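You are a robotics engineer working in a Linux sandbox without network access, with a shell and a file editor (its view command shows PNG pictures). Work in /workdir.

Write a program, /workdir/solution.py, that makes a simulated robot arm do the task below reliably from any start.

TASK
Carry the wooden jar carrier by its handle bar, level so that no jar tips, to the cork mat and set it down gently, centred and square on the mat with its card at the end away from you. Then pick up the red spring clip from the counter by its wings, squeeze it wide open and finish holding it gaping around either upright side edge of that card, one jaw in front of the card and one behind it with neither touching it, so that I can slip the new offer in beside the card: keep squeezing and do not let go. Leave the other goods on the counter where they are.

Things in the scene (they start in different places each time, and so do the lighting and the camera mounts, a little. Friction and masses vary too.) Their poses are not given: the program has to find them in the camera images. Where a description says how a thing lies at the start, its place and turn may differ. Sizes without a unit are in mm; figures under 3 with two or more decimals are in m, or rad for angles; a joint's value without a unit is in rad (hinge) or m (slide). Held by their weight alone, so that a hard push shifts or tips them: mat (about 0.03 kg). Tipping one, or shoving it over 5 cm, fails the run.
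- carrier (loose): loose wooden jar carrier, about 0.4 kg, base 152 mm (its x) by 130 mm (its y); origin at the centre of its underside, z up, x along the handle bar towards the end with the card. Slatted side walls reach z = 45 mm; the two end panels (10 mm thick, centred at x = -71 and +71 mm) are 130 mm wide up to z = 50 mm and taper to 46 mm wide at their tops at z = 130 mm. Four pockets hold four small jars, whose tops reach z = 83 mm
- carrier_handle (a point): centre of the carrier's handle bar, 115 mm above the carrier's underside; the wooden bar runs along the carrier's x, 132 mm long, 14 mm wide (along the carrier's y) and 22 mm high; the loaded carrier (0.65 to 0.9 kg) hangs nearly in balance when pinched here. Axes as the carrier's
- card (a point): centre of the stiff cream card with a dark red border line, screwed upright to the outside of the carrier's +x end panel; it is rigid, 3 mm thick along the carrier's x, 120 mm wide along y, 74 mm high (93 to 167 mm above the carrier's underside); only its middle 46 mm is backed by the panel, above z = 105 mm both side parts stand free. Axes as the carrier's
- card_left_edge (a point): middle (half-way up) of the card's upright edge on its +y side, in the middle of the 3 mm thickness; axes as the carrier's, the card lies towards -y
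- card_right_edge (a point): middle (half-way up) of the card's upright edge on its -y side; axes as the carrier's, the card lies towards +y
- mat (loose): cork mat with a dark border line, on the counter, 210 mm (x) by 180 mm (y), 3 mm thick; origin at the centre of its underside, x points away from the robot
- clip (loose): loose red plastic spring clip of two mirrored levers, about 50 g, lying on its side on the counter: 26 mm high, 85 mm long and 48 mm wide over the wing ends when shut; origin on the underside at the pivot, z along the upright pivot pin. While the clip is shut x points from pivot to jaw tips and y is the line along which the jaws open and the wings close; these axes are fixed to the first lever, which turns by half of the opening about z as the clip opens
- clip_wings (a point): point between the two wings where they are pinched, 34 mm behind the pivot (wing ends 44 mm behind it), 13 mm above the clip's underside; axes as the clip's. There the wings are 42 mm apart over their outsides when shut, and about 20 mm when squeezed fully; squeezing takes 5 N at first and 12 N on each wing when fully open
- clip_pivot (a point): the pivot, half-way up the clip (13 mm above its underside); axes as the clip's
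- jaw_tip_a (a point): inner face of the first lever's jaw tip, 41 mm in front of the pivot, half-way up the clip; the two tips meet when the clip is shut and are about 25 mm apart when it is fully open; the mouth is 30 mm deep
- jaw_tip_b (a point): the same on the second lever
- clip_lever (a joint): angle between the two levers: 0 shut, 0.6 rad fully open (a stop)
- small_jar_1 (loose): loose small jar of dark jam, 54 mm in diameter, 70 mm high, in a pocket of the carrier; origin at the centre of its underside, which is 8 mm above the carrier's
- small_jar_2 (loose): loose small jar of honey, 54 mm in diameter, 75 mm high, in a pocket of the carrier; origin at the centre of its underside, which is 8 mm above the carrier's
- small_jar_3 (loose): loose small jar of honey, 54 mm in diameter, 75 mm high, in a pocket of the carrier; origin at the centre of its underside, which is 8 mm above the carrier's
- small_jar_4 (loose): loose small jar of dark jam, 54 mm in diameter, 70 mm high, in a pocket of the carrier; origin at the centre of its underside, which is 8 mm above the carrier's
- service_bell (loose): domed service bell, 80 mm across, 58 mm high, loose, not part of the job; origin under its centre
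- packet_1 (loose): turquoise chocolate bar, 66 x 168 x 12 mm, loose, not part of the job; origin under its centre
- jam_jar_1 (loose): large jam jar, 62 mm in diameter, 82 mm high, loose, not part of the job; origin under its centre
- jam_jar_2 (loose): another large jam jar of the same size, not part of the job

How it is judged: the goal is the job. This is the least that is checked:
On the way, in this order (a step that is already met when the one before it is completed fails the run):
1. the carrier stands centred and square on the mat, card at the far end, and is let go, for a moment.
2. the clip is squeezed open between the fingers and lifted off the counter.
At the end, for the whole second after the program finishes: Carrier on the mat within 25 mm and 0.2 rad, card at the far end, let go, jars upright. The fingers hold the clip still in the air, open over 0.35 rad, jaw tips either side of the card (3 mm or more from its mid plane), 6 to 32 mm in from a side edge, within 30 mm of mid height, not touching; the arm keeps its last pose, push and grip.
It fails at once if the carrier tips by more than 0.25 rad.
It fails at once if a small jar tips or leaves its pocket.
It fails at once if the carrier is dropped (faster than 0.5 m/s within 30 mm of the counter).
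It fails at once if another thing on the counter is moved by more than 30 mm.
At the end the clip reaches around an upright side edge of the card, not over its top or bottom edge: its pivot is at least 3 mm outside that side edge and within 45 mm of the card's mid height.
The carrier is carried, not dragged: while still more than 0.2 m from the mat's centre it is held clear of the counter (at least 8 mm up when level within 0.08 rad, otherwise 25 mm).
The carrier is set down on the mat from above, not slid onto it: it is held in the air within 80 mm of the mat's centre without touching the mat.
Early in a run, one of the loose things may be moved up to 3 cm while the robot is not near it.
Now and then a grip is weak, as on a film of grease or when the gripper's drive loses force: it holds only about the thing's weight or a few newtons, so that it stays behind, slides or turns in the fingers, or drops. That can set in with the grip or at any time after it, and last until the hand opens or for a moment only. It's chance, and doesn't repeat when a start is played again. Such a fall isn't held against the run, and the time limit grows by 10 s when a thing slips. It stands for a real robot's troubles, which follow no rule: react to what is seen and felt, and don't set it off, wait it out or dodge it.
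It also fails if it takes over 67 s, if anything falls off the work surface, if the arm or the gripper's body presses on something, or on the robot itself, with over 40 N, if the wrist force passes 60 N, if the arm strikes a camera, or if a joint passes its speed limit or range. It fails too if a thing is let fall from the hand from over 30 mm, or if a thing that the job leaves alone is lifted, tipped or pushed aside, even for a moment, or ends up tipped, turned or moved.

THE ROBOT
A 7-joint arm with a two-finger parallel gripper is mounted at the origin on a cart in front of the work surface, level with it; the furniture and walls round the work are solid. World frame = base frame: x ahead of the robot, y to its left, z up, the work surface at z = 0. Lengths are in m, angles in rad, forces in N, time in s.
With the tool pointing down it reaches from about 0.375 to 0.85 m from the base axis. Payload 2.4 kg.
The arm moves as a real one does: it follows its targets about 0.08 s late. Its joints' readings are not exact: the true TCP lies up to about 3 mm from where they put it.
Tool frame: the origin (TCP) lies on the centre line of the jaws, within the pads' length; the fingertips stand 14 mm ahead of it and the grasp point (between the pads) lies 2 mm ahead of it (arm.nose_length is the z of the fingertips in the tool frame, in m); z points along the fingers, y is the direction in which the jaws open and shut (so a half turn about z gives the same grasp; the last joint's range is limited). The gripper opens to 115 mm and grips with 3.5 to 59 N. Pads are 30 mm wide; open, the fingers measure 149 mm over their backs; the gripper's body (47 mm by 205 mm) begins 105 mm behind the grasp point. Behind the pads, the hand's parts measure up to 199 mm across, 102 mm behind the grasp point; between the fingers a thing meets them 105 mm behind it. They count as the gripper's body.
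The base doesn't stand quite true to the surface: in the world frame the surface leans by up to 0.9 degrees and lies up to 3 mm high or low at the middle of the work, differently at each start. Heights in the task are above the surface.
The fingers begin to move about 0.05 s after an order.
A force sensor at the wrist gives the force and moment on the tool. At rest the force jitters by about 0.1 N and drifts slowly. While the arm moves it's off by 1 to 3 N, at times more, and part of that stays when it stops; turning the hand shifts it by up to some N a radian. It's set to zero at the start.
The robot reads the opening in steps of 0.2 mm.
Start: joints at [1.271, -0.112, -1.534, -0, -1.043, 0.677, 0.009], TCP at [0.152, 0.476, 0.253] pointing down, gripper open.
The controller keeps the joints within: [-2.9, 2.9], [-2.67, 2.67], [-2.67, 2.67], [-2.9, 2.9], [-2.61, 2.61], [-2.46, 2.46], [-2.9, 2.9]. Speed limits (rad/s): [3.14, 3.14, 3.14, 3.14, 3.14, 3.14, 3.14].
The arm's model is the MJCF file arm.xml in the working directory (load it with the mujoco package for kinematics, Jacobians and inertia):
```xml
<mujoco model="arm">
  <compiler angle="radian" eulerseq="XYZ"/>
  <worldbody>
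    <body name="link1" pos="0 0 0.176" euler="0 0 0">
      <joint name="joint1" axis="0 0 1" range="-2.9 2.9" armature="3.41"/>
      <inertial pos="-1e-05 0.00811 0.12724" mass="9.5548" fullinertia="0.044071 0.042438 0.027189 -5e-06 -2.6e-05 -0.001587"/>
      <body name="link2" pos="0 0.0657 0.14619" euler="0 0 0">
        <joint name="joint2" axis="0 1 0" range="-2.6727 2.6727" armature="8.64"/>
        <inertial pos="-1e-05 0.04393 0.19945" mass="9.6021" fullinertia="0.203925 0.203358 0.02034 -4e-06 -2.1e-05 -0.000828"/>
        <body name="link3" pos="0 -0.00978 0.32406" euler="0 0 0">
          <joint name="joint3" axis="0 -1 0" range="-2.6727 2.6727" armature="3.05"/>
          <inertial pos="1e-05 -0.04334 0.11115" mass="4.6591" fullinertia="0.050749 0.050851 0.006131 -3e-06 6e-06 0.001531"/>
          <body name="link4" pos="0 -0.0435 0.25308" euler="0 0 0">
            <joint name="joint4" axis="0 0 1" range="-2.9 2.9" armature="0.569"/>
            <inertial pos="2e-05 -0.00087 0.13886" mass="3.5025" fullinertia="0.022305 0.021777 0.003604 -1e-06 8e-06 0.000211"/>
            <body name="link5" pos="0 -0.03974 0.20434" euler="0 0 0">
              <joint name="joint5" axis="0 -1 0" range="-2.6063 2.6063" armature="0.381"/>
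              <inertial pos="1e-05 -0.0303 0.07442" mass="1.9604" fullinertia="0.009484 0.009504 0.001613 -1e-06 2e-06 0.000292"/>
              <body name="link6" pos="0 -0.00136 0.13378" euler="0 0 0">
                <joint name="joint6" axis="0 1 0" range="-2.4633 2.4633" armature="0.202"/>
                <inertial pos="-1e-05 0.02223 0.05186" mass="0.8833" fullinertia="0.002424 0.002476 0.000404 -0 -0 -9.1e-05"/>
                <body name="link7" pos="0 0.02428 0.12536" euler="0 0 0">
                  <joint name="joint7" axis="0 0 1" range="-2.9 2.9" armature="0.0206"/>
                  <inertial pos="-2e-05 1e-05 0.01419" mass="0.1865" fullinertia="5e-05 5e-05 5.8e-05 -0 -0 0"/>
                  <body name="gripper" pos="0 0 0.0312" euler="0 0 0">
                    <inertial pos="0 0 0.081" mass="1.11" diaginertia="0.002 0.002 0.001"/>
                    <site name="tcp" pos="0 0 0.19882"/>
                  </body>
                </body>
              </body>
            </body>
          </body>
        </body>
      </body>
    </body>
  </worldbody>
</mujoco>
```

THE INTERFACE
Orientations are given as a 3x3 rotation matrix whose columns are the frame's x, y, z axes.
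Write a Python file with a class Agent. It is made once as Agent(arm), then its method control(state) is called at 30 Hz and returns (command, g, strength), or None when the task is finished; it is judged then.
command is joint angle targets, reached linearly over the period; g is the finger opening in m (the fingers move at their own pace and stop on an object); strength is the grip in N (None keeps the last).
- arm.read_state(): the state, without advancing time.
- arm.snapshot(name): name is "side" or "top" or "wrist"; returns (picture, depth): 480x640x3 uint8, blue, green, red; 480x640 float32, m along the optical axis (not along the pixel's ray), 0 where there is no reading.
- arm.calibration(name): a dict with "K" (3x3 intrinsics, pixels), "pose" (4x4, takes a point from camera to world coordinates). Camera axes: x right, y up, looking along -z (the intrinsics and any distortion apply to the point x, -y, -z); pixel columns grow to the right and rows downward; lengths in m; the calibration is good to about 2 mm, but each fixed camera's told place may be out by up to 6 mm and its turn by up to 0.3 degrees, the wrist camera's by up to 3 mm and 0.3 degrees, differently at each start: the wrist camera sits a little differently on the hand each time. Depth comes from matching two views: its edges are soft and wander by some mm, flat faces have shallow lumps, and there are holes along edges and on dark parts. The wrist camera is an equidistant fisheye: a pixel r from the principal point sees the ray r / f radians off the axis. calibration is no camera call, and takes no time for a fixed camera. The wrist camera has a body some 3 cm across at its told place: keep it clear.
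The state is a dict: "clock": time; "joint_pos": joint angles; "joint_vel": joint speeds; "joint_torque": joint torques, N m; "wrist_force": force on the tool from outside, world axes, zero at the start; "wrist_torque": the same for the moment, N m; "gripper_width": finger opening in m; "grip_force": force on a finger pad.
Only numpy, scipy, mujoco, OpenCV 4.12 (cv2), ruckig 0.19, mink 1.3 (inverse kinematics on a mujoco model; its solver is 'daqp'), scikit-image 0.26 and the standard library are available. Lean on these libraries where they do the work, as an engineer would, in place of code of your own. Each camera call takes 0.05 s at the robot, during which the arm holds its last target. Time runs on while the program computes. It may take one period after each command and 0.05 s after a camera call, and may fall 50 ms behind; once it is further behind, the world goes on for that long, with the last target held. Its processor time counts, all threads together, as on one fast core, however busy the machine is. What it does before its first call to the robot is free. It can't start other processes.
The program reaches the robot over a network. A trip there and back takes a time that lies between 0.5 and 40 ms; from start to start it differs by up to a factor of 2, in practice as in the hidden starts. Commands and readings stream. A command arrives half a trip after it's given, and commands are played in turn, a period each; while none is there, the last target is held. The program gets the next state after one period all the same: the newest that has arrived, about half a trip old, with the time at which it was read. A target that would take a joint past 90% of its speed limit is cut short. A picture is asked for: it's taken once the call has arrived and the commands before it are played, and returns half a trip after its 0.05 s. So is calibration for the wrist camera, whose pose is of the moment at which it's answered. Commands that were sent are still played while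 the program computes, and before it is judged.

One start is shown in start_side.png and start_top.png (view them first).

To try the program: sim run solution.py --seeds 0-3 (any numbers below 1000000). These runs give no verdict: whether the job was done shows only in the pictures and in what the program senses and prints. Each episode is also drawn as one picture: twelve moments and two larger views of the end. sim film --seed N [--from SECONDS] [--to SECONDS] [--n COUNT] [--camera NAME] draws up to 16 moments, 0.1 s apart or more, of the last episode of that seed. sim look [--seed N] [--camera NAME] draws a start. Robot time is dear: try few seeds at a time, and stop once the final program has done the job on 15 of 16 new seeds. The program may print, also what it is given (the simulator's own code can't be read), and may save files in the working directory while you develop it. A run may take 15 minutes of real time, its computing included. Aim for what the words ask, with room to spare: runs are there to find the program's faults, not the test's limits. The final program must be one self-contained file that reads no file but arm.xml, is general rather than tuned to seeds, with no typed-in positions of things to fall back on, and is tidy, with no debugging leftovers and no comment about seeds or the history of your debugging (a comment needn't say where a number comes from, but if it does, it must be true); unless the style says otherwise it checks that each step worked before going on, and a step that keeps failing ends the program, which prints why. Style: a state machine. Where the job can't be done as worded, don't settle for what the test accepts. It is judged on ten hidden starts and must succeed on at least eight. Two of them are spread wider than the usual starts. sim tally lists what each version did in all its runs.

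```bash
cd /workdir; ls -la; sim --help; cat arm.xml | head -5; nproc
```

View /workdir/start_side.png

View /workdir/start_top.png

```text
total 944
drwxr-xr-x  3 agent agent   4096 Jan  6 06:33 .
drwxr-xr-x 23 root  root    4096 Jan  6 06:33 ..
-rw-r--r--  1 agent agent   2429 Jan  1  1970 arm.xml
drwxr-xr-x  2 agent agent   4096 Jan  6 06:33 pics
-rw-r--r--  1 agent agent 433242 Jan  1  1970 start_side.png
-rw-r--r--  1 agent agent 515463 Jan  1  1970 start_top.png
usage: sim [-h] {run,look,film,tally} ...

positional arguments:
  {run,look,film,tally}

options:
  -h, --help            show this help message and exit
<mujoco model="arm">
  <compiler angle="radian" eulerseq="XYZ"/>
  <worldbody>
    <body name="link1" pos="0 0 0.176" euler="0 0 0">
      <joint name="joint1" axis="0 0 1" range="-2.9 2.9" armature="3.41"/>
4
```

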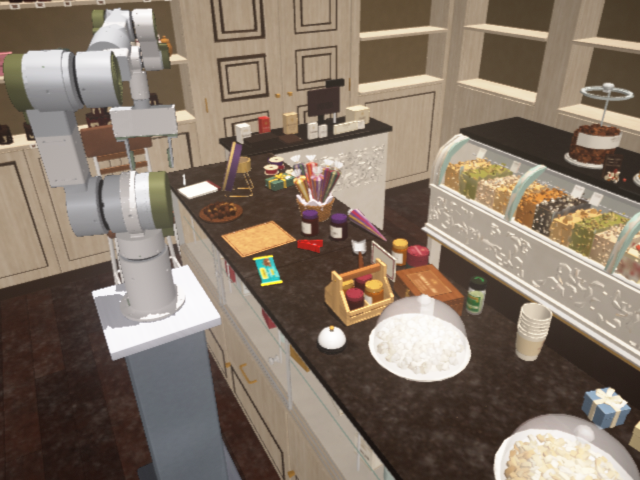

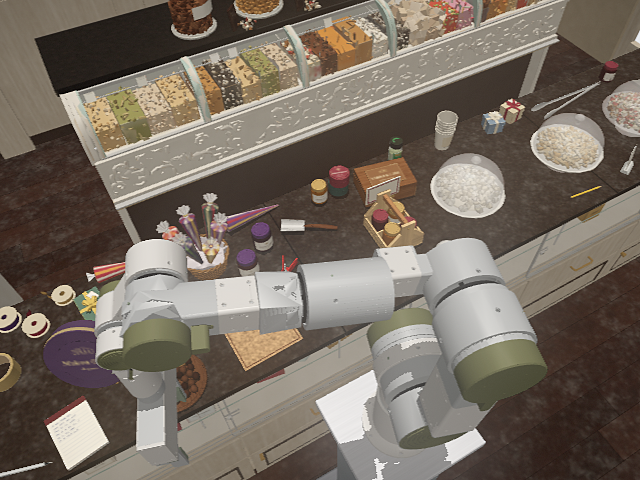

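```bash
cd /workdir; for c in run look film tally; do sim $c --help; done; ls pics; for s in 1 2 3 4 5 6; do sim look --seed $s; done; ls pics; python -c "import matplotlib; print(matplotlib.__version__)"; pip list 2>/dev/null
```

```text
usage: sim run [-h] [--seeds SEEDS] [--film] program

positional arguments:
  program

options:
  -h, --help     show this help message and exit
  --seeds SEEDS
  --film
usage: sim look [-h] [--seed SEED] [--camera CAMERA]

options:
  -h, --help       show this help message and exit
  --seed SEED
  --camera CAMERA
usage: sim film [-h] [--seed SEED] [--from START] [--to STOP] [--n N]
                [--camera CAMERA]

options:
  -h, --help       show this help message and exit
  --seed SEED
  --from START
  --to STOP
  --n N
  --camera CAMERA
usage: sim tally [-h] [program]

positional arguments:
  program

options:
  -h, --help  show this help message and exit
picture: /workdir/pics/look_1.png
picture: /workdir/pics/look_2.png
picture: /workdir/pics/look_3.png
picture: /workdir/pics/look_4.png
picture: /workdir/pics/look_5.png
picture: /workdir/pics/look_6.png
look_1.png
look_2.png
look_3.png
look_4.png
look_5.png
look_6.png
Traceback (most recent call last):
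  File "<string>", line 1, in <module>
    import matplotlib; print(matplotlib.__version__)
    ^^^^^^^^^^^^^^^^^
ModuleNotFoundError: No module named 'matplotlib'
```

```bash
cd /workdir; python -c "
import cv2,numpy as np
im=[cv2.imread(f'pics/look_{i}.png') for i in range(1,7)]
print(im[0].shape)
"
```

View /workdir/pics/look_1.png

```text
(480, 640, 3)
```

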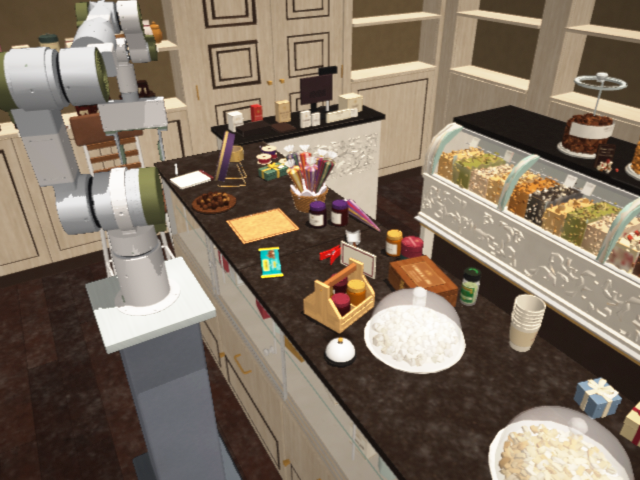

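```bash
cd /workdir; for s in 7 8 9 10 11 12; do sim look --seed $s >/dev/null; done; python -c "
import cv2,numpy as np
im=[cv2.resize(cv2.imread(f'pics/look_{i}.png')[150:390,170:490],None,fx=1.5,fy=1.5) for i in range(1,13)]
cv2.imwrite('t.png',np.vstack([np.hstack(im[i:i+4]) for i in (0,4,8)]))
"; sim look --seed 1 --camera wrist
```

View /workdir/t.png

View /workdir/pics/look_1.png

```text
picture: /workdir/pics/look_13.png
```

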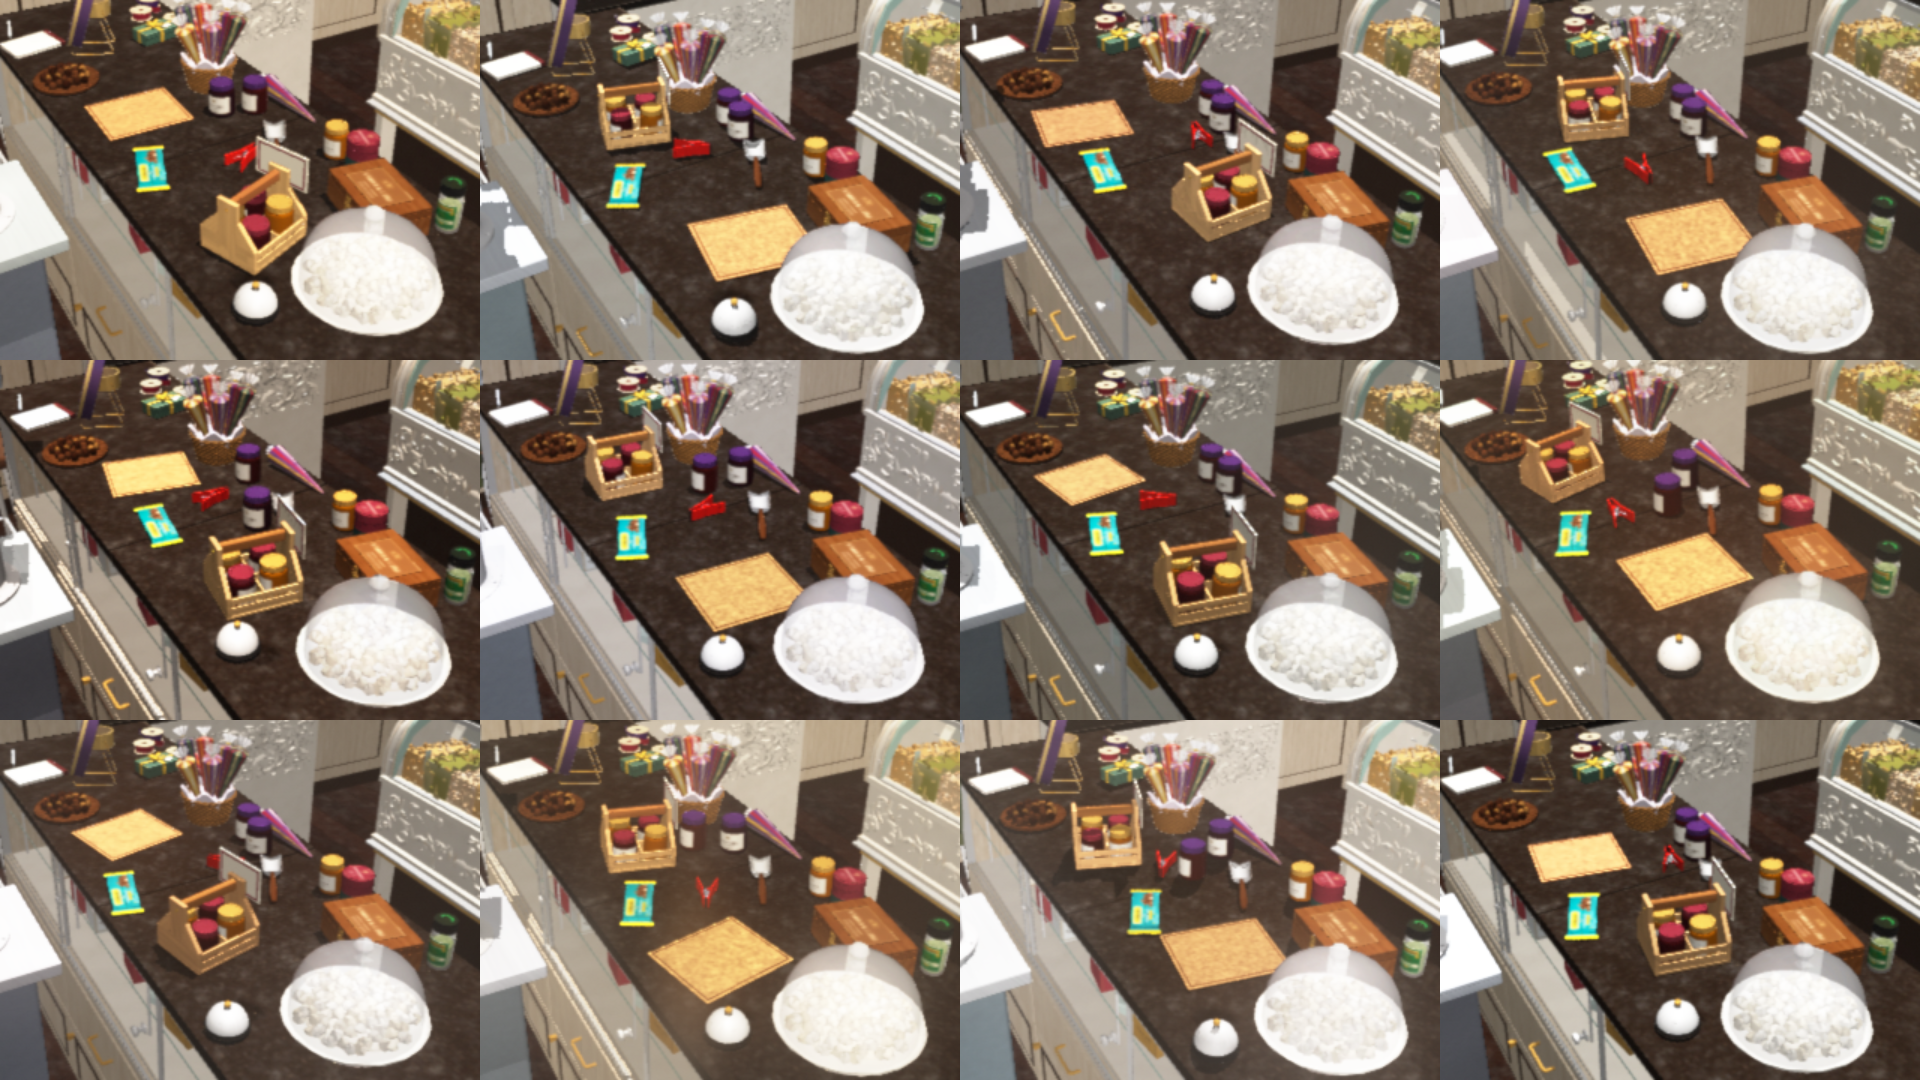

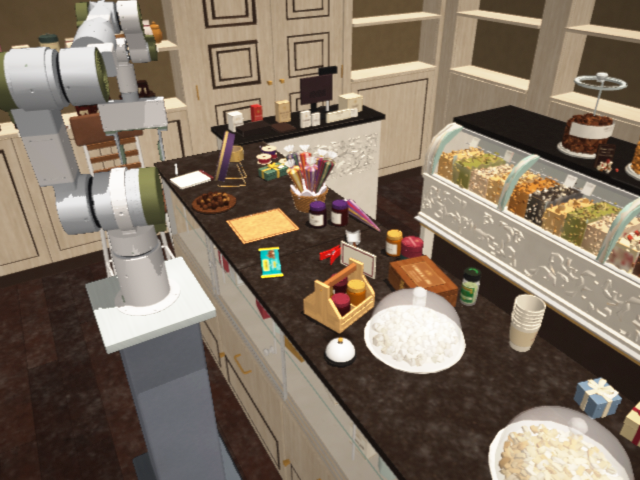

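View /workdir/pics/look_13.png

```bash
cd /workdir; mkdir -p dev; cat > dev/p0.py <<'E'
import numpy as np, pickle, mujoco
np.set_printoptions(precision=4,suppress=True)
class Agent:
    def __init__(s,arm):
        s.arm=arm
        print([a for a in dir(arm) if not a.startswith('_')], arm.nose_length)
    def control(s,st):
        print(st)
        out={}
        for n in ('side','top','wrist'):
            c=s.arm.calibration(n); print(n,c)
            out[n]=(s.arm.snapshot(n),c)
        out['st']=st
        m=mujoco.MjModel.from_xml_path('arm.xml');d=mujoco.MjData(m);d.qpos[:]=st['joint_pos'];mujoco.mj_kinematics(m,d)
        T=np.eye(4);T[:3,:3]=d.site_xmat[0].reshape(3,3);T[:3,3]=d.site_xpos[0]
        print(T);print(np.linalg.inv(T)@out['wrist'][1]['pose'])
        print(s.arm.read_state()['clock'])
        pickle.dump(out,open('dev/p0.pkl','wb'))
        return None
E
sim run dev/p0.py --seeds 1
```

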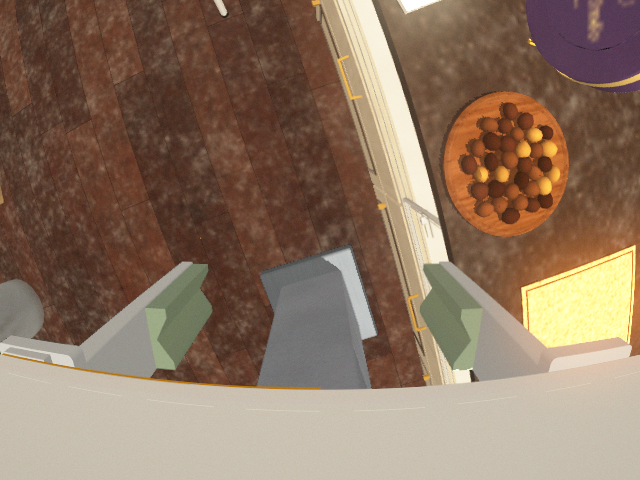

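```text
seed 1: ran (1.47 s)
  peaks (forces smoothed over 0.04 s; joint_speed as a share of its limit): {'wrist_N': 1.19, 'joint_speed': 0.01}
  printed:
    ['IKError', 'calibration', 'nose_length', 'read_state', 'snapshot'] 0.014
    {'clock': 0.0, 'joint_pos': array([ 1.2709, -0.1067, -1.5443,  0.0014, -1.0454,  0.6768,  0.0088]), 'joint_vel': array([-0.0046,  0.0201, -0.0247,  0.0046, -0.0087,  0.0059,  0.0012]), 'joint_torque': array([ -0.4461, -33.6467,  39.0609,  -1.7932,   2.7458,   0.1036,
             0.0036]), 'wrist_force': array([0., 0., 0.]), 'wrist_torque': array([ 0.0021, -0.0048,  0.0014]), 'grip_force': 0.0, 'gripper_width': 0.11527499999999999}
    side {'K': array([[510.9878,   0.    , 319.1389],
           [  0.    , 510.9878, 239.3409],
           [  0.    ,   0.    ,   1.    ]]), 'pose': array([[ 0.8621,  0.2795, -0.4227, -0.1495],
           [-0.5063,  0.4429, -0.7399, -1.2922],
           [-0.0196,  0.8519,  0.5234,  0.9157],
           [ 0.    ,  0.    ,  0.    ,  1.    ]])}
    top {'K': array([[536.0534,   0.    , 326.8506],
           [  0.    , 536.0534, 233.5177],
           [  0.    ,   0.    ,   1.    ]]), 'pose': array([[-0.5157,  0.6806, -0.5204, -0.3122],
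           [-0.8567, -0.4145,  0.3069,  0.3833],
           [-0.0068,  0.6041,  0.7969,  1.3457],
           [ 0.    ,  0.    ,  0.    ,  1.    ]])}
    wrist {'K': array([[385.084 ,   0.    , 323.0438],
           [  0.    , 385.084 , 239.2189],
           [  0.    ,   0.    ,   1.    ]]), 'pose': array([[ 0.9528,  0.2938,  0.077 ,  0.1751],
           [-0.3037,  0.9231,  0.2359,  0.5411],
           [-0.0018, -0.2481,  0.9687,  0.4218],
           [ 0.    ,  0.    ,  0.    ,  1.    ]])}
    [[-0.3036 -0.9528 -0.0067  0.1496]
     [-0.9526  0.3036 -0.0169  0.4711]
     [ 0.0181  0.0013 -0.9998  0.244 ]
     [ 0.      0.      0.      1.    ]]
    [[ 0.0001 -0.9731 -0.2305 -0.0712]
     [-1.      0.     -0.0005 -0.0028]
     [ 0.0005  0.2305 -0.9731 -0.1791]
     [ 0.      0.      0.      1.    ]]
    0.1667
1 run
```

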